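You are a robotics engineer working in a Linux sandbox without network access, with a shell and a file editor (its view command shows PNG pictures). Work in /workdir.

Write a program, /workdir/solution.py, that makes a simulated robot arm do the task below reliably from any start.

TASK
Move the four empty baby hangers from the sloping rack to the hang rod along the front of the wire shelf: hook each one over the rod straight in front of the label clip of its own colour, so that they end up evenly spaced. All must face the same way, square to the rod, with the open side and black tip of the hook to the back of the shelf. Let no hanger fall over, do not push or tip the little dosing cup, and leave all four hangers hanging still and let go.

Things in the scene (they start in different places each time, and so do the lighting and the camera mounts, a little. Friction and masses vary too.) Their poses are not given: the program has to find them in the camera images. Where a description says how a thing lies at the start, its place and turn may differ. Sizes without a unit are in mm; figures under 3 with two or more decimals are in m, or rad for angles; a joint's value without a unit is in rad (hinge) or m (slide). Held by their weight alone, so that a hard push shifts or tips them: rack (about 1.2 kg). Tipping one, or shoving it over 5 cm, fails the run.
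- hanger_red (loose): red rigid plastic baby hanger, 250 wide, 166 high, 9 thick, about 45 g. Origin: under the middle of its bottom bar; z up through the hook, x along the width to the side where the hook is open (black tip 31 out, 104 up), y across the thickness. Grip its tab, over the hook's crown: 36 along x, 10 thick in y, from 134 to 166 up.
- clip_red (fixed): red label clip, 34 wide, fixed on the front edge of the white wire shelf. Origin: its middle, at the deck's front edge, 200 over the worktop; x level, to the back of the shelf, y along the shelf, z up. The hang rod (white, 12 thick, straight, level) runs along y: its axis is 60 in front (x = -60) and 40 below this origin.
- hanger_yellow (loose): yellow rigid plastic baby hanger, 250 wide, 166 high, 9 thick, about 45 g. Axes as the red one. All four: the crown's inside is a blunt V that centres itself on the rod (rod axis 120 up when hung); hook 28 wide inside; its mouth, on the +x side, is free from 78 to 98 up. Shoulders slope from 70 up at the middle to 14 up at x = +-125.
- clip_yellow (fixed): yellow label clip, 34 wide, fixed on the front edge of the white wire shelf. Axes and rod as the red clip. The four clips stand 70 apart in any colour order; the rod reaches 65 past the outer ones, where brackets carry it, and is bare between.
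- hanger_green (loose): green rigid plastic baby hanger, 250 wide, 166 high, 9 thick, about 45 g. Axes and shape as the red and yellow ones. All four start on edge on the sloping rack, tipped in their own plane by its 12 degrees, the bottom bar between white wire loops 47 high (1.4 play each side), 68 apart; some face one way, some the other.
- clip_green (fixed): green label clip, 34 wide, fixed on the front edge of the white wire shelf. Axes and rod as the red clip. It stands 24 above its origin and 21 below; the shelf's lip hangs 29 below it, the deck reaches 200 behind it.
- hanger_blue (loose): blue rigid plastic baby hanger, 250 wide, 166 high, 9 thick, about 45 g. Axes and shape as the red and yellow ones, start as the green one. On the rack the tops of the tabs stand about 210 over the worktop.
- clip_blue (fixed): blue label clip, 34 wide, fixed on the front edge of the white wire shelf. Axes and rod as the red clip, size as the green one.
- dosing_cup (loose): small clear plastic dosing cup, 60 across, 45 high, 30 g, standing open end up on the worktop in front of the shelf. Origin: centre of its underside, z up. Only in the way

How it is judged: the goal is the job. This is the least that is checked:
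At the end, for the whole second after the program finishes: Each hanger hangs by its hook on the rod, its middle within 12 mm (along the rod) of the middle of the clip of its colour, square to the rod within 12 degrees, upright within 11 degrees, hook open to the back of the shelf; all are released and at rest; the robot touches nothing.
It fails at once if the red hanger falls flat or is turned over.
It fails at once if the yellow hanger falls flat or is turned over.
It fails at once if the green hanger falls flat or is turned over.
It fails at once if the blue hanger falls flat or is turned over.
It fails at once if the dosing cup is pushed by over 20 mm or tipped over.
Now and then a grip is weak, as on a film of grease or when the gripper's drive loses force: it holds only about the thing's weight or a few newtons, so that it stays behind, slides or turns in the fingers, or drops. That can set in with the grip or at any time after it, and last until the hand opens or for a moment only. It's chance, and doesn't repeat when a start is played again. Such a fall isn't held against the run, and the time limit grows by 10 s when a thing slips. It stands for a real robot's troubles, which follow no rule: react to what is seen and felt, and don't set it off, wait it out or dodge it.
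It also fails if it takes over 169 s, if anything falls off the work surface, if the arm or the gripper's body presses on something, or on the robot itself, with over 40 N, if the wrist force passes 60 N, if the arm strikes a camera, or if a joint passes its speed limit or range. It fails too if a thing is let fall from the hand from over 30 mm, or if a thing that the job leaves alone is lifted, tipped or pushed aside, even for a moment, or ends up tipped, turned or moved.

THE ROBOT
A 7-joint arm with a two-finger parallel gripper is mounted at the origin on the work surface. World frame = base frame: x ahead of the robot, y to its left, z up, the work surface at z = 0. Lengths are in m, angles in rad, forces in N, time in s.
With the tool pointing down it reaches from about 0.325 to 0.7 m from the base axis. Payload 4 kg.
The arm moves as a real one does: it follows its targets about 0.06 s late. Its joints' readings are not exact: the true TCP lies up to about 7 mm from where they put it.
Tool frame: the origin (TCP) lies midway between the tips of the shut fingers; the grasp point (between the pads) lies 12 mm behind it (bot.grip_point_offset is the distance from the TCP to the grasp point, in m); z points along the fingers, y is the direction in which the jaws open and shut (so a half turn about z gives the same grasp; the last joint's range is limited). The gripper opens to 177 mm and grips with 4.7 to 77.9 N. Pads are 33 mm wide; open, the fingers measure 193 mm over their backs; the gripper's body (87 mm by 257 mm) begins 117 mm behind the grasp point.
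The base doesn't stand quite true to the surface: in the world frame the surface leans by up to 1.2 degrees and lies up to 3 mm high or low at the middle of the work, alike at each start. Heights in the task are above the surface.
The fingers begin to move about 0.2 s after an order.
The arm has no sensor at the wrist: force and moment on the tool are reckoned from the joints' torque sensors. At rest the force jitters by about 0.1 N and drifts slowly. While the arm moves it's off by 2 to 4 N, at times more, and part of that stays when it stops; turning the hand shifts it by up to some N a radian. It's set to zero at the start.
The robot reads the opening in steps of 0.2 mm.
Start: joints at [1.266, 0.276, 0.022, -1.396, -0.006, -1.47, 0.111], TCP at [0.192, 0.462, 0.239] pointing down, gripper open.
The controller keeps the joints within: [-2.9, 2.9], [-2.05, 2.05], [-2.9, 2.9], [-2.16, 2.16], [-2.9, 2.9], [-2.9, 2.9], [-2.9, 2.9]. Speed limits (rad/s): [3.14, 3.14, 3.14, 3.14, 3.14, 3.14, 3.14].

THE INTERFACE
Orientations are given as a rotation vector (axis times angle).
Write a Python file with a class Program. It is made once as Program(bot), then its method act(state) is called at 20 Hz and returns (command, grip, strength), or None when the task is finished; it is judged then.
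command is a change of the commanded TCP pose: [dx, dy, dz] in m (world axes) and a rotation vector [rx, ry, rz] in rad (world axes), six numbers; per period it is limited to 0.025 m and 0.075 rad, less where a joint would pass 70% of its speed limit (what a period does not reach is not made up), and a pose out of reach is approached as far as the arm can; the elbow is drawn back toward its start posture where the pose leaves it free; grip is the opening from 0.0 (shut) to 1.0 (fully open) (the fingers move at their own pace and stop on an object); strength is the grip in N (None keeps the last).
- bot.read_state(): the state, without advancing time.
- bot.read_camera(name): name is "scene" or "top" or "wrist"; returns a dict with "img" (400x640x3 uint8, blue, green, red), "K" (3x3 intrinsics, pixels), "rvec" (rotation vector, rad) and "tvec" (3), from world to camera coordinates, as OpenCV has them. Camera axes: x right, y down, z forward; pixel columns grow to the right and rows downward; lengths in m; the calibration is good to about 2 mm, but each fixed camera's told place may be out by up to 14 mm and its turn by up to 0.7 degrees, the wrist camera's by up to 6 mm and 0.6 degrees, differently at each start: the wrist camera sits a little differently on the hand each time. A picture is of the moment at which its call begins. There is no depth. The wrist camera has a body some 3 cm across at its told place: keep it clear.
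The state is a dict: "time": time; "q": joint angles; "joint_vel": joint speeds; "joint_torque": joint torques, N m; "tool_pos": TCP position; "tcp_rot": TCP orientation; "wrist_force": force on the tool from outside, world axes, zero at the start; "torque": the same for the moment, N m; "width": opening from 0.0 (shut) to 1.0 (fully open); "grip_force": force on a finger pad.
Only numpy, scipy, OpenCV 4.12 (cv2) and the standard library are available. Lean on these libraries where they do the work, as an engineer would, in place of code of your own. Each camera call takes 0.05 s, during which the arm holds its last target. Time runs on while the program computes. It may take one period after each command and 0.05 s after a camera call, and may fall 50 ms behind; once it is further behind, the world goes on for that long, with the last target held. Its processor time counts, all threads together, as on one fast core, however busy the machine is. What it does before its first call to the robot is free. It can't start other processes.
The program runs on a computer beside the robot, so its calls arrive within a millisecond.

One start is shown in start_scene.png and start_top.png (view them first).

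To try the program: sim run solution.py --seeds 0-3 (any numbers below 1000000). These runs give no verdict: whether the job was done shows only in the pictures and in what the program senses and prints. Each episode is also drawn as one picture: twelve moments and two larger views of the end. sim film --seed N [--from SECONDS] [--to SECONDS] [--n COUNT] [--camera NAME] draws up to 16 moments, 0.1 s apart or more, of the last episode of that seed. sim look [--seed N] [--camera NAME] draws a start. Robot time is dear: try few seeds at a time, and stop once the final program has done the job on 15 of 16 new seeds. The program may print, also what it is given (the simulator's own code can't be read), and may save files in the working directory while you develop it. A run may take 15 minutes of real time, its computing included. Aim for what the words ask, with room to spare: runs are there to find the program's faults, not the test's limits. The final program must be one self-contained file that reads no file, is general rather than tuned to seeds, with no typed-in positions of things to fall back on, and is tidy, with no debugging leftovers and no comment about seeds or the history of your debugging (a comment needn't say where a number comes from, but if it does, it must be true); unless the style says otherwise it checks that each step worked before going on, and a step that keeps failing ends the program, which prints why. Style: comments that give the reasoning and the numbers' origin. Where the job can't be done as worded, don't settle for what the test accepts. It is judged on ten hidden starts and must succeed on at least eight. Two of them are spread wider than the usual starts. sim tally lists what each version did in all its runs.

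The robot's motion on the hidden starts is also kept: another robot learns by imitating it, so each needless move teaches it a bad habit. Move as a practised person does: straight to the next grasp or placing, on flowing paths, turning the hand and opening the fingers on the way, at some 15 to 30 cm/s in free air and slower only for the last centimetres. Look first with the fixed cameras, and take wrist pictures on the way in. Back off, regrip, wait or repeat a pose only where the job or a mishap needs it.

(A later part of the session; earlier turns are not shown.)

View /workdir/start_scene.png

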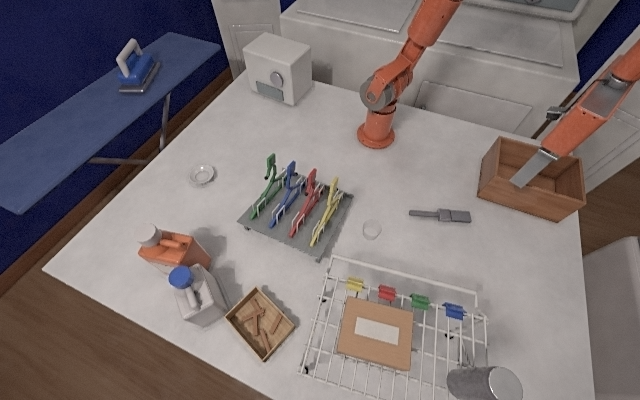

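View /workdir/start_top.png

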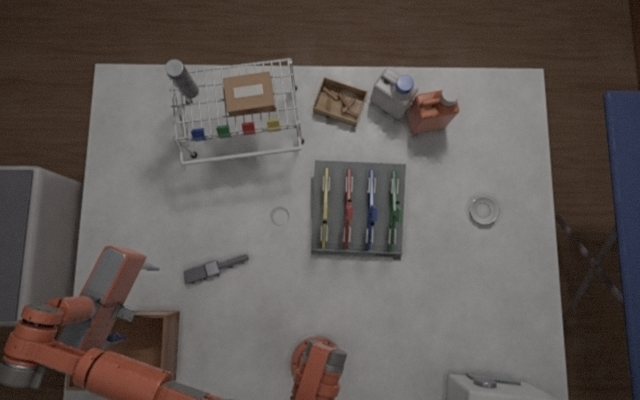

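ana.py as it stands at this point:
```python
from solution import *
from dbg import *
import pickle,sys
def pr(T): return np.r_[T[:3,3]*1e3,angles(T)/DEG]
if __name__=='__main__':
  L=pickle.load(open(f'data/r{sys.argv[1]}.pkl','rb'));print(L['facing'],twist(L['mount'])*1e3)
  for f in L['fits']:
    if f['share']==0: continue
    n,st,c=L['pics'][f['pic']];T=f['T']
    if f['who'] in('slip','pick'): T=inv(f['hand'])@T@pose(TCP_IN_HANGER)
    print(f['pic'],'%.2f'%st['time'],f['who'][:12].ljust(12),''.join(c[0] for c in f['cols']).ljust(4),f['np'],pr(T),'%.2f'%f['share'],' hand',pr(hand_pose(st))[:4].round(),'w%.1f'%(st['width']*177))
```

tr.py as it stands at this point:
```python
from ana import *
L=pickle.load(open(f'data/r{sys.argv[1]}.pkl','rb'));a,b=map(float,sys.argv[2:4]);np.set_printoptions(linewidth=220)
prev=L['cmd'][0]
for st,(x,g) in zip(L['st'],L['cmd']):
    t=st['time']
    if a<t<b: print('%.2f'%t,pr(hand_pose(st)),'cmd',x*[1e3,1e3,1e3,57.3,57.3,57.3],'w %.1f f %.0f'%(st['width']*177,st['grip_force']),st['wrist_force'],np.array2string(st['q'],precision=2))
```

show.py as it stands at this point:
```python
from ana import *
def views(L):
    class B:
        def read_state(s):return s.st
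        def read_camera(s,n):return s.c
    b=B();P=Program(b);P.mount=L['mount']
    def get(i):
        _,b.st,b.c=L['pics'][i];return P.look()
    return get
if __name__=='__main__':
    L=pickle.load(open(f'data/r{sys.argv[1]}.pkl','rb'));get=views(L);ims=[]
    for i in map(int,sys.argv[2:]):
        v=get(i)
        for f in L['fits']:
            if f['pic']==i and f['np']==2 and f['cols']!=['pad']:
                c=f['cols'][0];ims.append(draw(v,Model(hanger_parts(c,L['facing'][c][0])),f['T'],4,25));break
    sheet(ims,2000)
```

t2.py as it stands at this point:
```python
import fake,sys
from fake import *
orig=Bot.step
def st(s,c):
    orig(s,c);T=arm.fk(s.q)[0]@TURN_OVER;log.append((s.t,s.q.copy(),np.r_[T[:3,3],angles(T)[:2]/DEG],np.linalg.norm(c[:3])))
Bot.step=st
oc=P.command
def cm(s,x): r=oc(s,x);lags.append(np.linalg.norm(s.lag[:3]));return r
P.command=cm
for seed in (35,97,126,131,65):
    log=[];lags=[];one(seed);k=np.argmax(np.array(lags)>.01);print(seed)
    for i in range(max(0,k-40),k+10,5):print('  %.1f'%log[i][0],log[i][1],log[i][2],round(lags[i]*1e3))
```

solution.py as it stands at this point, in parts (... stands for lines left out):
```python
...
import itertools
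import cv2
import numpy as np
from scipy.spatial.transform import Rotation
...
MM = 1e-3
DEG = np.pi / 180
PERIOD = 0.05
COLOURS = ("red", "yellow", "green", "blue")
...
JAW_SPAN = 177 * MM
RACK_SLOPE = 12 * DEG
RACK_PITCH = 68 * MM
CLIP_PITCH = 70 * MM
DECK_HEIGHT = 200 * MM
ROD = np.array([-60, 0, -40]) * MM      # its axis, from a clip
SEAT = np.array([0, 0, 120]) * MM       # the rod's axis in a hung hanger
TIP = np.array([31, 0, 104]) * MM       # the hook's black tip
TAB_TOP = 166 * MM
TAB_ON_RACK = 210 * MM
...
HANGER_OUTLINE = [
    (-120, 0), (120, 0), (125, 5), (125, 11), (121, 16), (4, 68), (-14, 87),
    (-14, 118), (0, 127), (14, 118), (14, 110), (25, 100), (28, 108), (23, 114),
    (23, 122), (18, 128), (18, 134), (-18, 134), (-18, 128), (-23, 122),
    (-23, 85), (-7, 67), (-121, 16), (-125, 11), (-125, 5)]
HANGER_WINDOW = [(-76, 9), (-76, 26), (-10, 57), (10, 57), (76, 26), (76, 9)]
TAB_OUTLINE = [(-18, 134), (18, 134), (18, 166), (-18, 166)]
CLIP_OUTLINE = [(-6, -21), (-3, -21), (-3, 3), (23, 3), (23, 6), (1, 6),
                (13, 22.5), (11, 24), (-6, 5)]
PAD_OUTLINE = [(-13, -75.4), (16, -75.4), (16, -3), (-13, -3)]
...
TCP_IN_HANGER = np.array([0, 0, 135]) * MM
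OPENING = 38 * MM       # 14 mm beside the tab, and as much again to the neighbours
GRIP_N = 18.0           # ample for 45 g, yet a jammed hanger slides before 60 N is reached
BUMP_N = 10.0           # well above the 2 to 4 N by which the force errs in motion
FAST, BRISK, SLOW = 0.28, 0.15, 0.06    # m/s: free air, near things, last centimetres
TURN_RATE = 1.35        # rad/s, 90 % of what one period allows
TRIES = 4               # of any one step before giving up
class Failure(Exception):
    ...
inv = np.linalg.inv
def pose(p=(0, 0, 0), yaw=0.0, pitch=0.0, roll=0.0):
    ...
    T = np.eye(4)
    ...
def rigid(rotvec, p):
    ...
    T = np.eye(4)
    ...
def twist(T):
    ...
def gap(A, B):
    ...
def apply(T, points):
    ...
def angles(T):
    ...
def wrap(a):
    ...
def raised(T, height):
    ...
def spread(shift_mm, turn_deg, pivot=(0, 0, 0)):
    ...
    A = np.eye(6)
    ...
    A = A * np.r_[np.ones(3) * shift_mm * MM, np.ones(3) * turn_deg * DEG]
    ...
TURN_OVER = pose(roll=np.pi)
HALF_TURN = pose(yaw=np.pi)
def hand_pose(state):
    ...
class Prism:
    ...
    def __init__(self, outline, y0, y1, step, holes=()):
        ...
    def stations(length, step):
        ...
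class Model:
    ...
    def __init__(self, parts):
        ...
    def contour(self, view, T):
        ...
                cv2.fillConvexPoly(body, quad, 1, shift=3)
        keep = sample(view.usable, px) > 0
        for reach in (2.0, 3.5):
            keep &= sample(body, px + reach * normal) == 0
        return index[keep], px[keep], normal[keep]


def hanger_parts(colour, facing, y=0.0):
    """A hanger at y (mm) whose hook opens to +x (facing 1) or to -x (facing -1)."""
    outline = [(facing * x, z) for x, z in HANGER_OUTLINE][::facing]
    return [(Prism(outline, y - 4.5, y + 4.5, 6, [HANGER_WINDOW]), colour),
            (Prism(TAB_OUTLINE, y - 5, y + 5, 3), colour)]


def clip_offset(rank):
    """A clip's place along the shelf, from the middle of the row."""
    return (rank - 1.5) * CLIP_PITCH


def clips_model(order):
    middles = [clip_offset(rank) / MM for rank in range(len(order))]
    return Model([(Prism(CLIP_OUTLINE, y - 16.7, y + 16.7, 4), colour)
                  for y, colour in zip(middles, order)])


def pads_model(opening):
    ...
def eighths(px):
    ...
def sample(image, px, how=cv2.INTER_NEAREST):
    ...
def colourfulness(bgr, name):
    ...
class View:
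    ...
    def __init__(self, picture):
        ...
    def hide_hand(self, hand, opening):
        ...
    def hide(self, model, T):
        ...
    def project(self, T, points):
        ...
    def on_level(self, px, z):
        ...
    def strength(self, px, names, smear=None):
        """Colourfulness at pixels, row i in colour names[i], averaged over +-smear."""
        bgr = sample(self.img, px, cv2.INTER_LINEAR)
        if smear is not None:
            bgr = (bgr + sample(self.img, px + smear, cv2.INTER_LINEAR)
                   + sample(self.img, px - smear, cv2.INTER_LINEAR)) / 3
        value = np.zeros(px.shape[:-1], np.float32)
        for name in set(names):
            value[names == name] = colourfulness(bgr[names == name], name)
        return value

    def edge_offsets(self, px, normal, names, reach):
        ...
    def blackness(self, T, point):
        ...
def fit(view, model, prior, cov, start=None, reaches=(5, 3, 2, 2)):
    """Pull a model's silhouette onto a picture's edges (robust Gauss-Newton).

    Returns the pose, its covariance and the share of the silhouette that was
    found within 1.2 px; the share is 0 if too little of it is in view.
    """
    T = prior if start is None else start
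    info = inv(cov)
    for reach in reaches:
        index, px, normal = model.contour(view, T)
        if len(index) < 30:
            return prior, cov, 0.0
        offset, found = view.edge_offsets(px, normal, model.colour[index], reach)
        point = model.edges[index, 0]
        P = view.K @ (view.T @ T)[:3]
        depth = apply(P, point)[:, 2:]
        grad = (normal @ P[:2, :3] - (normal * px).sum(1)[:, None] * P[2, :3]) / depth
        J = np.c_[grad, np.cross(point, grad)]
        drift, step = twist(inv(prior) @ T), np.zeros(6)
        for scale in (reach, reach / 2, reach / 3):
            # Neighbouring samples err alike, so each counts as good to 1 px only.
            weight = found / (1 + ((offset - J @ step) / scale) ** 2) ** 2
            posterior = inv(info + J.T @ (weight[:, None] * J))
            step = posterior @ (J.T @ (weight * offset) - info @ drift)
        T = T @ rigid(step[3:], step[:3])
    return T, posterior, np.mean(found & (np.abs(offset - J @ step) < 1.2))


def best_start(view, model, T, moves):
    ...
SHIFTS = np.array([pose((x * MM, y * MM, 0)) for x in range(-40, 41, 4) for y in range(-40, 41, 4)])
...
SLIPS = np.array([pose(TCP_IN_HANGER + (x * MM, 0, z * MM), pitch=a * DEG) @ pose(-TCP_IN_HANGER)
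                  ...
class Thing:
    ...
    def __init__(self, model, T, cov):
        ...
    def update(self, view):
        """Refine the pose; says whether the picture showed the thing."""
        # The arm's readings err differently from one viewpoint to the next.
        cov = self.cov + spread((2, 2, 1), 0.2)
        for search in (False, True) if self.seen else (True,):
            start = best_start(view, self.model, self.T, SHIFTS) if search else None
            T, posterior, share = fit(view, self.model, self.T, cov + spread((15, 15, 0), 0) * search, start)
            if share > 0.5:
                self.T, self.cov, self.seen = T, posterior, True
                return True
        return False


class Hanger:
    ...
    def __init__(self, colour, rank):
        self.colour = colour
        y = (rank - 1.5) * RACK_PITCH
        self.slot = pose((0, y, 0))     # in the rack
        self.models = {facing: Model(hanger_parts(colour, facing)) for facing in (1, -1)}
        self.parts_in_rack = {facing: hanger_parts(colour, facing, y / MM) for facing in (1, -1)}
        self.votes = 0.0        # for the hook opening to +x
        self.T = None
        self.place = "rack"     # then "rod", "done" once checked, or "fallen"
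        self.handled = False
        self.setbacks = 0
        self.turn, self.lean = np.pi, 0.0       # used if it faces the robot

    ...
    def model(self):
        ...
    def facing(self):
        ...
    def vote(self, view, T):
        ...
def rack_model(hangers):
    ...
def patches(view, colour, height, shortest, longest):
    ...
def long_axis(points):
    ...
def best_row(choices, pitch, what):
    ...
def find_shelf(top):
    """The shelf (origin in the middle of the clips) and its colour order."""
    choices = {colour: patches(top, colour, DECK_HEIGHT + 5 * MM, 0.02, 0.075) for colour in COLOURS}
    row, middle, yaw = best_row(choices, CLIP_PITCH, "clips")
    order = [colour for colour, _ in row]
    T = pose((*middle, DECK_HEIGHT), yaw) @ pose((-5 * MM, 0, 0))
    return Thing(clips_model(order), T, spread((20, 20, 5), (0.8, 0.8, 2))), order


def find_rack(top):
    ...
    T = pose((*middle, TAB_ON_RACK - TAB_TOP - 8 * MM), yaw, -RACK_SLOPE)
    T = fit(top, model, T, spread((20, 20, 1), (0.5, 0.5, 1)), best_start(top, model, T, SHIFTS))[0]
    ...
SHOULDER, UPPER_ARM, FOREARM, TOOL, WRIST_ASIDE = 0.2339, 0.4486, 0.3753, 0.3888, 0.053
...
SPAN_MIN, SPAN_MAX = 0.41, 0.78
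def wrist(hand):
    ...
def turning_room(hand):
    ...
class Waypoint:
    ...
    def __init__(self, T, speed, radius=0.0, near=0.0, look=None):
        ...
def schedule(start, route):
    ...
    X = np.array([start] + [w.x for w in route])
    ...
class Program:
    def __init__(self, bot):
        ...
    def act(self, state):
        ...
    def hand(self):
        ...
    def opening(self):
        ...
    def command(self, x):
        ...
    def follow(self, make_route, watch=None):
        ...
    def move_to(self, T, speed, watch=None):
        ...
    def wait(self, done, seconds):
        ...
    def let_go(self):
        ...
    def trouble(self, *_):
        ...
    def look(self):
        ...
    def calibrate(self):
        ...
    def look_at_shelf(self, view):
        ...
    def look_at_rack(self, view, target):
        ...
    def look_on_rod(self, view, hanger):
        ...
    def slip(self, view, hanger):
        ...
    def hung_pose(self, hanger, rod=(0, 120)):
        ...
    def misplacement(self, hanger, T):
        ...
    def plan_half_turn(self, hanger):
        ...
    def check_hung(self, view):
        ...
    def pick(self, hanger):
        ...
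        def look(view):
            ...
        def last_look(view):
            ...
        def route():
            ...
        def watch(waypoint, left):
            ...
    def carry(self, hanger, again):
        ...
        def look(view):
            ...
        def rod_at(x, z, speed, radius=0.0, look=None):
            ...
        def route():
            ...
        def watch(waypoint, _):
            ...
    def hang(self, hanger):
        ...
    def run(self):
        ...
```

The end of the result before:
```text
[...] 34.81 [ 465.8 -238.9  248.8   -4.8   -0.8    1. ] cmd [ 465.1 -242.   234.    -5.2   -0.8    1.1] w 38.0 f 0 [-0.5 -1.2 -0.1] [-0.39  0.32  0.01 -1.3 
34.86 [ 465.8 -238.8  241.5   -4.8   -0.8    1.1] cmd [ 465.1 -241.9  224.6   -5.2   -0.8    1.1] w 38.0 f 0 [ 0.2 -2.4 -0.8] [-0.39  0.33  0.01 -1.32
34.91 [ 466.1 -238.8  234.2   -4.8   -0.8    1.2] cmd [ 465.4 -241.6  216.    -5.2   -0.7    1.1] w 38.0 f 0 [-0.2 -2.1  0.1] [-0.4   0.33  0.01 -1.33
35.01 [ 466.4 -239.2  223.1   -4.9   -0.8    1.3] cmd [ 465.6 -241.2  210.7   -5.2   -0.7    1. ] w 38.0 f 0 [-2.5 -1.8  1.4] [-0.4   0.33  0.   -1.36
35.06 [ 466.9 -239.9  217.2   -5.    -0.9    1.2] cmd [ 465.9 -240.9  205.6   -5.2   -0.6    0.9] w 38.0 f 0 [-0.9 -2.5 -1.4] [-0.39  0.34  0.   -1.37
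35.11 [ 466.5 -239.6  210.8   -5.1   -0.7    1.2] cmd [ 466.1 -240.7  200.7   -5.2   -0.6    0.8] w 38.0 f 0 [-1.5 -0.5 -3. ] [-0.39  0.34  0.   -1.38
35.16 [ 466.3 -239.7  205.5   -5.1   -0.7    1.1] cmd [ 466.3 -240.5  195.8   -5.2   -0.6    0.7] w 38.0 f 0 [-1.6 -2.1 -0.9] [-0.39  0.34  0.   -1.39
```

```bash
cd /workdir; python3 ana.py 11 | awk '$2>5 && $2<30'; python3 tr.py 11 17.3 18.5 | cut -c1-140;  python3 tr.py 11 27.0 27.9 | cut -c1-180
```

```text
6 5.16 slip         r    2 [-1.1 -0.3 -5.5  0.1 -0.2  0.4] 0.98  hand [ 423. -193.  196.    1.] w9.9
6 5.16 slip         r    2 [-1.1 -0.3 -5.5  0.1 -0.2  0.4] 0.98  hand [ 423. -193.  196.    1.] w9.9
7 6.61 update       gyrb 4 [522.7 117.6 195.5  -0.2  -1.5   0.6] 0.82  hand [366.  -5. 377.  -0.] w9.9
7 6.61 slip         r    2 [-0.7 -0.3 -8.6  0.1  2.6  0.4] 0.95  hand [366.  -5. 377.  -0.] w9.9
7 6.61 slip         r    2 [ -0.4  -0.2 -18.    0.   -5.5   0.4] 0.95  hand [366.  -5. 377.  -0.] w9.9
8 7.46 update       gyrb 4 [523.  116.2 197.   -0.3  -1.6   0.5] 0.99  hand [320. 154. 287.  -0.] w9.9
8 7.46 slip         r    2 [ -1.3  -0.3 -11.8   0.1  -0.6   0.4] 0.97  hand [320. 154. 287.  -0.] w9.9
8 7.46 slip         r    2 [ -1.2  -0.3 -12.2   0.1  -0.7   0.4] 0.97  hand [320. 154. 287.  -0.] w9.9
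9 8.01 update       gyrb 4 [523.1 115.4 197.2  -0.2  -1.8   0.6] 0.94  hand [390. 150. 239.  -0.] w9.9
9 8.01 slip         r    2 [-1.3 -0.3 -9.   0.1  0.2  0.4] 0.87  hand [390. 150. 239.  -0.] w9.9
9 8.01 slip         r    2 [-1.3 -0.3 -8.9  0.1  0.2  0.4] 0.87  hand [390. 150. 239.  -0.] w9.9
10 8.81 update       gyrb 4 [521.9 114.9 197.7  -0.2  -1.9   0.6] 0.84  hand [453. 151. 208.  -0.] w9.9
10 8.81 slip         r    2 [-2.5 -0.3 -9.9  0.1  0.1  0.4] 0.87  hand [453. 151. 208.  -0.] w9.9
10 8.81 slip         r    2 [-2.5 -0.3 -9.8  0.1  0.1  0.4] 0.87  hand [453. 151. 208.  -0.] w9.9
11 10.41 update       gyrb 4 [521.4 114.  198.6  -0.1  -1.9   0.6] 0.78  hand [465. 142. 250.  -0.] w38.0
11 10.41 look_on_rod  r    2 [462.7 152.1  39.8   0.1  -0.3   1.3] 0.87  hand [465. 142. 250.  -0.] w38.0
12 11.86 update       gyrb 4 [522.8 111.9 197.8  -0.   -2.    0.7] 0.90  hand [ 409. -235.  274.    0.] w38.0
12 11.86 update       gyb  6 [ 458.9 -296.7   37.1    0.6  -12.4    0. ] 0.84  hand [ 409. -235.  274.    0.] w38.0
12 11.86 look_at_rack g    2 [ 457.4 -262.7   36.8    0.7  -12.4   -0. ] 0.89  hand [ 409. -235.  274.    0.] w38.0
13 12.16 update       gyrb 4 [522.6 112.5 197.6  -0.1  -2.1   0.7] 0.82  hand [ 415. -261.  240.    0.] w38.0
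13 12.16 update       gyb  6 [ 458.2 -295.    36.2    0.5  -12.6    0.3] 0.84  hand [ 415. -261.  240.    0.] w38.0
13 12.16 look_at_rack g    2 [ 457.3 -260.3   36.3    0.6  -12.6    0.6] 0.92  hand [ 415. -261.  240.    0.] w38.0
14 13.31 pick         g    2 [ 0.6 -0.5  1.2  0.4 -0.3  0.2] 0.95  hand [ 428. -262.  167.    1.] w9.9
15 13.91 slip         g    2 [ 0.5 -0.5 -1.6  0.4 -0.6  0.2] 0.94  hand [ 422. -262.  194.    1.] w9.9
15 13.91 slip         g    2 [ 0.5 -0.5 -1.9  0.4 -0.6  0.2] 0.94  hand [ 422. -262.  194.    1.] w9.9
16 15.21 update       gyrb 4 [522.1 116.3 196.9   0.   -2.1   0.8] 0.88  hand [ 365. -119.  377.   -0.] w9.9
16 15.21 slip         g    2 [ 0.6 -0.5 -5.6  0.4 -0.7  0.2] 0.92  hand [ 365. -119.  377.   -0.] w9.9
16 15.21 slip         g    2 [ 0.5 -0.5 -5.4  0.4 -0.7  0.2] 0.92  hand [ 365. -119.  377.   -0.] w9.9
17 15.96 update       gyrb 4 [523.6 114.7 197.8   0.   -2.1   0.8] 0.92  hand [318.  11. 277.  -0.] w9.9
17 15.96 slip         g    2 [ 0.7 -0.5 -6.8  0.4 -0.7  0.2] 0.97  hand [318.  11. 277.  -0.] w9.9
17 15.96 slip         g    2 [ 0.8 -0.5 -7.2  0.4 -0.7  0.2] 0.95  hand [318.  11. 277.  -0.] w9.9
18 16.56 update       gyrb 4 [524.  114.4 198.2   0.1  -2.1   0.8] 0.83  hand [393.   9. 223.  -0.] w9.9
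18 16.56 slip         g    2 [ 0.7 -0.5 -6.2  0.4 -0.7  0.2] 0.78  hand [393.   9. 223.  -0.] w9.9
18 16.56 slip         g    2 [ 0.9 -0.5 -6.5  0.4 -0.6  0.2] 0.79  hand [393.   9. 223.  -0.] w9.9
19 17.31 update       gyrb 4 [522.3 114.1 199.2  -0.1  -2.2   1.1] 0.86  hand [452.  10. 197.  -0.] w9.9
19 17.31 slip         g    2 [ 1.6 -0.5 -7.2  0.4 -0.4  0.2] 0.82  hand [452.  10. 197.  -0.] w9.9
19 17.31 slip         g    2 [ 1.5 -0.5 -7.2  0.4 -0.5  0.2] 0.82  hand [452.  10. 197.  -0.] w9.9
20 18.91 update       gyrb 4 [522.1 113.5 200.1  -0.1  -2.3   1.2] 0.87  hand [462.  -0. 247.  -0.] w38.0
20 18.91 look_on_rod  g    2 [463.2  11.1  37.1  -0.2  -1.3   1.1] 0.91  hand [462.  -0. 247.  -0.] w38.0
21 20.11 update       gyrb 4 [522.8 111.8 199.3  -0.2  -2.3   1.4] 0.89  hand [ 409. -306.  272.    0.] w38.0
21 20.11 update       yb   4 [ 458.  -296.9   36.2    0.5  -12.6    0.2] 0.92  hand [ 409. -306.  272.    0.] w38.0
21 20.11 look_at_rack y    2 [ 460.2 -330.3   36.6    0.3  -12.5    0.7] 1.00  hand [ 409. -306.  272.    0.] w38.0
22 20.41 update       yb   4 [ 457.7 -295.2   36.3    0.4  -12.6    0.1] 0.92  hand [ 416. -332.  238.    0.] w38.0
22 20.41 look_at_rack y    2 [ 459.1 -329.    36.5    0.5  -12.5    0.2] 0.99  hand [ 416. -332.  238.    0.] w38.0
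23 21.56 pick         y    2 [ 0.4 -0.3  0.7  0.7 -0.2 -0. ] 1.00  hand [ 430. -330.  168.    0.] w9.9
24 22.16 slip         y    2 [ 0.2 -0.3 -5.1  0.7 -0.7 -0. ] 0.98  hand [ 424. -330.  195.    0.] w9.9
24 22.16 slip         y    2 [ 0.2 -0.3 -6.   0.7 -0.7 -0. ] 0.98  hand [ 424. -330.  195.    0.] w9.9
25 24.56 update       gyrb 4 [521.6 117.6 198.7   0.5  -2.3   1.1] 0.85  hand [342. -35. 372. 131.] w9.9
25 24.56 slip         y    2 [-2.  -0.3 -2.   0.7 -0.9 -0. ] 0.98  hand [342. -35. 372. 131.] w9.9
25 24.56 slip         y    2 [-2.  -0.3 -2.   0.7 -0.9 -0. ] 0.98  hand [342. -35. 372. 131.] w9.9
26 25.41 slip         y    2 [-1.6 -0.3 -2.1  0.7 -0.8 -0. ] 0.98  hand [319.  80. 278. 180.] w9.9
26 25.41 slip         y    2 [-1.5 -0.3 -1.4  0.7 -0.8 -0. ] 0.98  hand [319.  80. 278. 180.] w9.9
27 25.96 slip         y    2 [-1.4 -0.3 -2.9  0.7 -0.6 -0. ] 0.98  hand [387.  81. 226. 180.] w9.9
27 25.96 slip         y    2 [-1.4 -0.3 -2.9  0.7 -0.6 -0. ] 0.98  hand [387.  81. 226. 180.] w9.9
28 26.76 update       gyrb 4 [523.1 116.5 198.8   0.5  -2.3   1.1] 0.47  hand [452.  82. 198. 180.] w9.9
28 26.76 update       gyrb 4 [523.1 115.9 198.7   0.5  -2.3   1.1] 0.47  hand [452.  82. 198. 180.] w9.9
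28 26.76 slip         y    2 [-1.  -0.3 -1.1  0.7 -0.4 -0. ] 0.98  hand [452.  82. 198. 180.] w9.9
28 26.76 slip         y    2 [-1.  -0.3 -1.1  0.7 -0.4 -0. ] 0.98  hand [452.  82. 198. 180.] w9.9
29 28.41 update       gyrb 4 [522.9 113.5 200.1   0.2  -2.3   1.3] 0.95  hand [462.  75. 249. 177.] w38.0
29 28.41 look_on_rod  y    2 [466.1  81.3  38.7 179.7   0.1  -0.2] 0.95  hand [462.  75. 249. 177.] w38.0
17.31 [451.6  10.2 196.8  -0.1  -1.7   0.6] cmd [458.5   9.9 191.1  -0.3  -1.8   0.7] w 9.9 f 18 [-3.3 -0.1 -0.7] [ 0.03  0.15  0.12 -1.67 -
17.41 [456.2   9.9 193.4  -0.2  -1.8   0.7] cmd [459.6   9.9 188.7  -0.3  -1.9   0.7] w 9.9 f 18 [-0.5 -0.6  2.1] [ 0.03  0.16  0.11 -1.67 -
17.46 [457.7  10.  191.3  -0.2  -1.8   0.7] cmd [460.6   9.9 186.2  -0.4  -1.9   0.8] w 9.9 f 18 [-0.1  0.2 -1.5] [ 0.04  0.16  0.11 -1.67 -
17.51 [459.    9.8 189.1  -0.2  -1.8   0.7] cmd [461.3  10.  183.6  -0.4  -1.9   0.8] w 9.9 f 18 [ 0.6 -0.5 -1.5] [ 0.04  0.17  0.11 -1.67 -
17.56 [460.9   9.5 187.5  -0.2  -1.9   0.7] cmd [461.8  10.  180.9  -0.4  -1.9   0.8] w 9.9 f 18 [1.4 0.9 0.2] [ 0.04  0.17  0.11 -1.67 -0.0
17.61 [462.8   9.5 185.2  -0.3  -2.1   0.7] cmd [462.2  10.1 178.3  -0.4  -1.9   0.9] w 9.9 f 18 [2.9 0.1 0.1] [ 0.04  0.17  0.1  -1.67 -0.0
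17.66 [463.6   9.7 182.3  -0.3  -2.1   0.8] cmd [462.4  10.1 175.9  -0.4  -1.9   0.9] w 9.9 f 18 [ 0.7 -1.  -0.4] [ 0.04  0.18  0.1  -1.67 -
17.71 [463.3   9.9 179.2  -0.3  -2.    0.8] cmd [462.5  10.1 173.9  -0.4  -1.9   0.9] w 9.9 f 18 [-1.3  0.9 -0.2] [ 0.04  0.18  0.1  -1.68 -
17.76 [462.5  10.  176.5  -0.3  -1.9   0.9] cmd [462.6  10.2 172.4  -0.4  -1.9   0.9] w 9.9 f 18 [-0.8  1.9  0.1] [ 0.05  0.18  0.1  -1.68 -
17.81 [461.6  10.  174.2  -0.4  -1.7   0.9] cmd [462.6  10.2 171.3  -0.4  -1.9   0.9] w 9.9 f 18 [ 0.2 -0.6 -0.4] [ 0.05  0.18  0.09 -1.69 -
17.86 [460.9  10.  172.8  -0.4  -1.7   0.9] cmd [462.6  10.2 170.7  -0.4  -1.9   0.9] w 9.9 f 18 [-4.6  0.1  7.6] [ 0.05  0.18  0.09 -1.69 -
17.91 [460.5   9.9 172.3  -0.4  -1.6   0.9] cmd [462.6  10.2 170.4  -0.4  -1.9   0.9] w 9.9 f 18 [-6.9  0.6 12.9] [ 0.05  0.18  0.09 -1.69 -
17.96 [460.2   9.8 172.1  -0.4  -1.6   0.9] cmd [462.6  10.2 170.4  -0.4  -1.9   0.9] w 9.9 f 18 [-7.2  0.9 14.7] [ 0.06  0.18  0.08 -1.69 -
18.01 [460.2   9.8 172.   -0.4  -1.6   0.9] cmd [462.6  10.2 170.4  -0.4  -1.9   0.9] w 9.9 f 18 [-7.5  0.1 16. ] [ 0.06  0.18  0.08 -1.69 -
18.06 [460.2   9.8 172.   -0.4  -1.6   0.9] cmd [462.6  10.2 170.4  -0.4  -1.9   0.9] w 9.9 f 18 [-7.9  0.3 17.3] [ 0.06  0.18  0.08 -1.69 -
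18.11 [460.2   9.8 171.9  -0.4  -1.6   0.9] cmd [462.6  10.2 170.4  -0.4  -1.9   0.9] w 9.9 f 18 [-8.2  0.6 17.9] [ 0.06  0.18  0.08 -1.69 -
18.16 [460.    9.8 171.8  -0.4  -1.6   0.9] cmd [462.6  10.2 170.4  -0.4  -1.9   0.9] w 9.9 f 18 [-8.9  0.4 19.4] [ 0.06  0.19  0.08 -1.69 -
18.21 [460.    9.7 171.7  -0.4  -1.6   0.8] cmd [462.6  10.2 170.4  -0.4  -1.9   0.9] w 9.9 f 18 [-9.6 -0.4 21. ] [ 0.06  0.19  0.07 -1.69 -
18.26 [463.5  10.3 170.2  -0.4  -2.    0.9] cmd [462.6  10.2 170.4  -0.4  -1.9   0.9] w 14.3 f 0 [-0.3  1.6  0.2] [ 0.07  0.19  0.07 -1.69 -
18.31 [465.4  10.6 169.8  -0.4  -2.3   1. ] cmd [462.6  10.2 170.6  -0.4  -1.9   0.9] w 22.2 f 0 [ 0.1 -1.1  1.1] [ 0.07  0.19  0.07 -1.69 -
18.36 [463.6  10.7 169.2  -0.4  -2.    1. ] cmd [462.6  10.2 171.3  -0.4  -1.9   0.9] w 31.2 f 0 [-0.4  0.2  0.6] [ 0.07  0.19  0.07 -1.69 -
18.41 [463.3  10.7 169.1  -0.4  -1.9   1. ] cmd [462.6  10.2 173.2  -0.4  -1.9   0.9] w 35.6 f 0 [-0.7  0.4  1.5] [ 0.07  0.19  0.07 -1.69 -
18.46 [463.1  10.6 169.2  -0.4  -1.9   1. ] cmd [462.6  10.2 176.9  -0.4  -1.9   0.9] w 37.1 f 0 [-1.8  0.  -0.9] [ 0.07  0.19  0.07 -1.69 -
27.01 [462.1  81.8 188.4 179.7   2.6  -1.2] cmd [462.3  82.  181.6 179.8   2.5  -1.1] w 9.9 f 18 [0.9 2.  0.8] [ 0.1   0.16  0.22 -1.68 -0.03 -1.26 -2.82]
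27.06 [463.2  82.  185.9 179.7   2.7  -1.2] cmd [462.8  82.1 179.  179.8   2.5  -1.1] w 9.9 f 18 [-0.1  1.4  1.6] [ 0.1   0.16  0.22 -1.68 -0.03 -1.25 -2.82]
27.11 [463.3  82.  182.8 179.8   2.6  -1.2] cmd [463.1  82.1 176.7 179.8   2.5  -1.1] w 9.9 f 18 [0.7 0.1 2.3] [ 0.1   0.16  0.22 -1.69 -0.03 -1.24 -2.82]
27.16 [464.   81.8 180.5 179.7   2.7  -1.1] cmd [463.3  82.2 174.7 179.8   2.5  -1.1] w 9.9 f 18 [2.9 0.1 6.2] [ 0.1   0.17  0.22 -1.69 -0.03 -1.24 -2.81]
27.21 [466.5  82.1 178.8 179.8   3.   -1.2] cmd [463.3  82.2 173.3 179.8   2.5  -1.1] w 9.9 f 18 [5.4 1.7 8.3] [ 0.1   0.17  0.22 -1.7  -0.03 -1.23 -2.82]
27.26 [467.6  81.9 177.5 179.7   3.1  -1.2] cmd [463.4  82.2 172.3 179.8   2.5  -1.1] w 9.9 f 18 [ 4.4  0.3 12. ] [ 0.1   0.17  0.22 -1.7  -0.04 -1.22 -2.82]
27.31 [467.2  81.6 175.8 179.2   3.   -1.2] cmd [463.4  82.2 171.8 179.8   2.5  -1.1] w 9.9 f 18 [ 2.3 -0.5 10.2] [ 0.09  0.17  0.22 -1.7  -0.04 -1.22 -2.81]
27.36 [466.4  81.6 174.4 179.3   2.9  -1.2] cmd [463.4  82.2 171.5 179.8   2.5  -1.1] w 9.9 f 18 [2.8 2.  9.2] [ 0.1   0.17  0.22 -1.7  -0.04 -1.22 -2.81]
27.41 [465.6  81.6 173.6 179.3   2.8  -1.2] cmd [463.4  82.3 171.5 179.8   2.5  -1.1] w 9.9 f 18 [ 2.2  0.3 11. ] [ 0.1   0.17  0.22 -1.71 -0.04 -1.22 -2.81]
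27.46 [465.1  81.7 173.1 179.3   2.7  -1.2] cmd [463.4  82.3 171.4 179.8   2.5  -1.1] w 9.9 f 18 [2.9 1.  9.5] [ 0.1   0.17  0.22 -1.71 -0.04 -1.22 -2.81]
27.51 [465.   81.7 173.  179.3   2.7  -1.1] cmd [463.4  82.3 171.4 179.8   2.5  -1.1] w 9.9 f 18 [ 3.1  0.4 10.5] [ 0.1   0.17  0.22 -1.71 -0.04 -1.22 -2.81]
27.56 [465.   81.7 173.  179.4   2.7  -1.1] cmd [463.4  82.3 171.4 179.8   2.5  -1.1] w 9.9 f 18 [ 3.   0.3 10.6] [ 0.1   0.17  0.22 -1.71 -0.04 -1.22 -2.81]
27.61 [465.   81.7 173.  179.4   2.7  -1.1] cmd [463.4  82.3 171.4 179.8   2.5  -1.1] w 9.9 f 18 [ 2.8 -0.4 11.2] [ 0.1   0.17  0.22 -1.71 -0.04 -1.22 -2.81]
27.66 [465.   81.7 173.  179.4   2.7  -1.1] cmd [463.4  82.3 171.4 179.8   2.5  -1.1] w 9.9 f 18 [ 2.7 -0.5 11.8] [ 0.1   0.17  0.22 -1.71 -0.04 -1.22 -2.81]
27.71 [465.   81.8 173.  179.5   2.7  -1.1] cmd [463.4  82.3 171.4 179.8   2.5  -1.1] w 9.9 f 18 [ 3.2 -0.7 12.3] [ 0.1   0.17  0.22 -1.71 -0.04 -1.22 -2.81]
27.76 [463.   81.6 171.1 179.6   2.4  -1.1] cmd [463.4  82.3 171.4 179.8   2.5  -1.1] w 14.1 f 0 [-0.   1.4 -1.2] [ 0.1   0.17  0.22 -1.71 -0.04 -1.22 -2.81]
27.81 [461.1  81.3 170.  179.7   2.2  -1. ] cmd [463.4  82.3 171.6 179.8   2.5  -1.1] w 22.2 f 0 [ 1.2 -0.5  2. ] [ 0.1   0.17  0.22 -1.71 -0.04 -1.22 -2.81]
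27.86 [461.   81.6 169.8 179.8   2.1  -1. ] cmd [463.4  82.3 172.3 179.8   2.5  -1.1] w 31.2 f 0 [ 2.5 -0.6  0.5] [ 0.1   0.17  0.22 -1.71 -0.04 -1.22 -2.81]
```

```bash
cd /workdir; cat > exp.py <<'E'
import solution as S
from show import *
src=open('solution.py').read()
def variant(gamma,bias):
    s=src
    if gamma!=1:
        s=s.replace("        bgr = sample(self.img, px, cv2.INTER_LINEAR)\n        if smear is not None:\n            bgr = (bgr + sample(self.img, px + smear, cv2.INTER_LINEAR)\n                   + sample(self.img, px - smear, cv2.INTER_LINEAR)) / 3\n","        bgr = sample(self.img, px, cv2.INTER_LINEAR)\n        if smear is not None:\n            bgr = (bgr + sample(self.img, px + smear, cv2.INTER_LINEAR)\n                   + sample(self.img, px - smear, cv2.INTER_LINEAR)) / 3\n            bgr=(bgr/100)**%f*100/%f\n"%(gamma,gamma))
    if bias:
        s=s.replace("            posterior = inv(info + J.T @ (weight[:, None] * J))\n            step = posterior @ (J.T @ (weight * offset) - info @ drift)",
        "            Jc=J-(weight@J)/(weight.sum()+4)\n            posterior = inv(info + Jc.T @ (weight[:, None] * J))\n            step = posterior @ (Jc.T @ (weight * offset) - info @ drift)")
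    g={};exec(s,g);return g
for gamma,bias in ((1,0),(1,1),(2.2,0),(2.2,1),(1.6,1)):
    g=variant(gamma,bias);res={1:[],-1:[]};shares=[];slipv=[]
    for seed in (0,2,3,11):
        L=pickle.load(open(f'data/r{seed}.pkl','rb'))
        class B:
            def read_state(s):return s.st
            def read_camera(s,n):return s.c
        b=B();P=g['Program'](b);P.mount=L['mount'];sh=[f for f in L['fits'] if f['np']==4 and len(f['cols'])==4 and f['share']>.6][-1];cm=g['clips_model'](sh['cols']);done=set()
        for f in L['fits']:
            if f['who'] not in('pick','slip','<listcomp>') or f['pic'] in done: continue
            done.add(f['pic']);_,b.st,b.c=L['pics'][f['pic']];v=P.look();v.hide(cm,sh['T']);c=f['cols'][0];fc=L['facing'][c][0];m=g['Model'](g['hanger_parts'](c,fc))
            if f['who']=='pick':
                G=inv(v.hand)@g['fit'](v,m,f['prior'],spread((1,1,.2),(1,.5,1),TCP_IN_HANGER))[0]
            T,cov,s=g['fit'](v,m,v.hand@G,spread((5,.15,15),(.05,10,.05),TCP_IN_HANGER))
            mv=pr(pose(-TCP_IN_HANGER)@inv(v.hand@G)@T@pose(TCP_IN_HANGER))[[0,2,4]]
            if (seed==2 and f['pic']==33) or (seed==11 and c=='red'): slipv.append(mv[1]);continue
            if s>0:res[fc].append(mv);shares.append(s)
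    print(gamma,bias,[(np.mean(r,0),np.std(r,0),np.min(r,0)[1].round(1),np.max(r,0)[1].round(1)) for r in res.values()],np.mean(shares).round(2),np.array(slipv))
E
python3 exp.py | sed 's/array//g;s/np.float64//g'
```

```text
1 0 [(([ 0. , -2.8, -0. ]), ([0.4, 2.2, 0.3]), (-8.0), (2.7)), (([-1.4, -4.6, -0.5]), ([1.6, 3.8, 0.7]), (-12.4), (1.9))] 0.95 [-21.   -1.1  -6.4  -9.7 -13.2  -8.6 -10.1]
1 1 [(([ 0.7, -1.1,  0.2]), ([0.6, 2.6, 0.3]), (-7.6), (5.2)), (([-1.1, -2.3, -0.4]), ([1.1, 3.4, 0.5]), (-8.7), (5.3))] 0.95 [-18.2  -0.9  -6.8  -8.1  -8.3  -7.3  -7.5]
2.2 0 [(([ 0.4,  3.3, -0. ]), ([0.7, 4.9, 0.7]), (-4.5), (14.5)), (([-0.7,  1.5, -0.6]), ([1.6, 6.7, 1. ]), (-16.1), (15.5))] 0.7 [-22.3  -0.6  -5.5   3.6   5.6   4.9   3.4]
2.2 1 [(([-0.3,  2.1, -0.2]), ([0.9, 5.9, 0.7]), (-12.2), (13.7)), (([-0.8,  1.3, -0.5]), ([1.5, 7.3, 1. ]), (-15.1), (24.3))] 0.72 [-20.7   0.2  -5.    1.9   5.3   5.3   1.8]
1.6 1 [(([-0. ,  0.3, -0.1]), ([0.6, 2.3, 0.4]), (-3.7), (5.6)), (([-1. , -0.2, -0.5]), ([1.6, 5.4, 0.9]), (-11.3), (13.9))] 0.87 [-22.2   0.1  -2.   -0.6  -2.9  -0.9  -2.9]
```

```bash
cd /workdir; python3 - <<'E'
s=open('solution.py').read()
def rep(a,b):
    global s
    assert a in s,a
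    s=s.replace(a,b)
rep('''            posterior = inv(info + J.T @ (weight[:, None] * J))
            step = posterior @ (J.T @ (weight * offset) - info @ drift)''','''            # A bright background makes everything look thinner, which is not
            # to be taken for distance: drop what all offsets have in common.
            centred = J - weight @ J / (weight.sum() + 4)
            posterior = inv(info + centred.T @ (weight[:, None] * J))
            step = posterior @ (centred.T @ (weight * offset) - info @ drift)''')
rep('''        # The arm's readings err differently from one viewpoint to the next.
        cov = self.cov + spread((2, 2, 1), 0.2)''','''        # The arm's readings err differently from one viewpoint to the next.
        cov = self.cov + spread((2, 2, 1), (0.1, 0, 0.2))''')
rep('''    return Thing(clips_model(order), T, spread((20, 20, 5), (0.8, 0.8, 2))), order''','''    # A row of clips says little about a tilt round itself, so that is held at
    # level; the worktop's lean shifts the rod by about 1 mm at most.
    return Thing(clips_model(order), T, spread((20, 20, 5), (0.8, 0.01, 2))), order''')
open('solution.py','w').write(s)
E
cat > t2.py <<'E'
from show import *
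import solution as S
from scipy.optimize import minimize
data=[]
for seed in (0,1,2,3,11):
    L=pickle.load(open(f'data/r{seed}.pkl','rb'))
    if seed==1: L['mount']=L['mount']@pose((-.0015,0,0))
    get=views(L)
    for f in L['fits']:
        if f['np']==4 and len(f['cols'])==4 and f['share']>.72 and f['hand'][2,3]<.3 and np.linalg.norm(f['hand'][:2,3]-f['T'][:2,3])<.26:
            a=angles(f['T']);data.append((seed,get(f['pic']),f['cols'],pose(f['T'][:3,3],a[0],0,a[2])))
print(len(data));cov=spread(5,(.5,.01,.5))
def outline(x):
    xb,zf,xt,zt,xk,zk,xl=x
    return [(xl,-21),(xl+3,-21),(-3,zf-3),(xb,zf-3),(xb,zf),(1,zf),(xt+2,zt-1.5),(xt,zt),(xk,zk)]
def cost(x):
    S.CLIP_OUTLINE=outline(np.r_[x[:3],24,-6,x[3:]]);c=0;M={}
    for seed,v,cols,T in data[::2]:
        m=M.get(seed) or M.setdefault(seed,clips_model(cols));T=fit(v,m,T,cov,reaches=(3,2))[0]
        i,px,n=m.contour(v,T);o,k=v.edge_offsets(px,n,m.colour[i],2);o=o-np.median(o[k]);c+=np.mean(np.minimum(o[k]**2,1.5))
    return c/len(data[::2])
x0=np.array([23,6,11,5,-6.]);print(cost(x0))
o=minimize(cost,x0,method='Nelder-Mead',options=dict(maxfev=120,initial_simplex=np.vstack([x0,x0+1.5*np.eye(5)])));print(o.x,o.fun);cost(o.x)
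rows=[]
for seed,v,cols,T in data:
    T=fit(v,clips_model(cols),T,cov)[0];C=inv(v.T@T)[:3,3];d=ROD-C;d[1]=0;d/=np.linalg.norm(d);n=np.array([-d[2],0,d[0]])
    P=ROD+np.arange(-150,151,2)[:,None,None]*np.array([0,MM,0])+np.arange(-14,14.01,.25)[None,:,None]*n*MM
    px=v.project(T,P);ok=sample(v.usable,px).min(1)>0
    if ok.sum()<30: continue
    prof=np.median(sample(v.img,px[ok],cv2.INTER_LINEAR).mean(2),0);rows.append((np.degrees(np.arctan2(d[0],-d[2])),prof))
rows.sort(key=lambda r:r[0]);im=np.vstack([np.repeat(np.repeat(((p-p.mean())*4+128).clip(0,255)[None],14,0),8,1) for a,p in rows]).astype('u1');im=cv2.cvtColor(im,8)
for x in(-6,6):cv2.line(im,((x+14)*32+4,0),((x+14)*32+4,9999),(0,0,255))
for i,(a,p) in enumerate(rows):cv2.putText(im,'%d'%a,(0,i*14+12),0,.4,(255,0,0))
cv2.imwrite('m.png',im)
E
python3 t2.py
```

View /workdir/m.png

```text
54
0.15863267167981926
[22.9  6.7 10.7  2.  -5.6] 0.126469375552425
```

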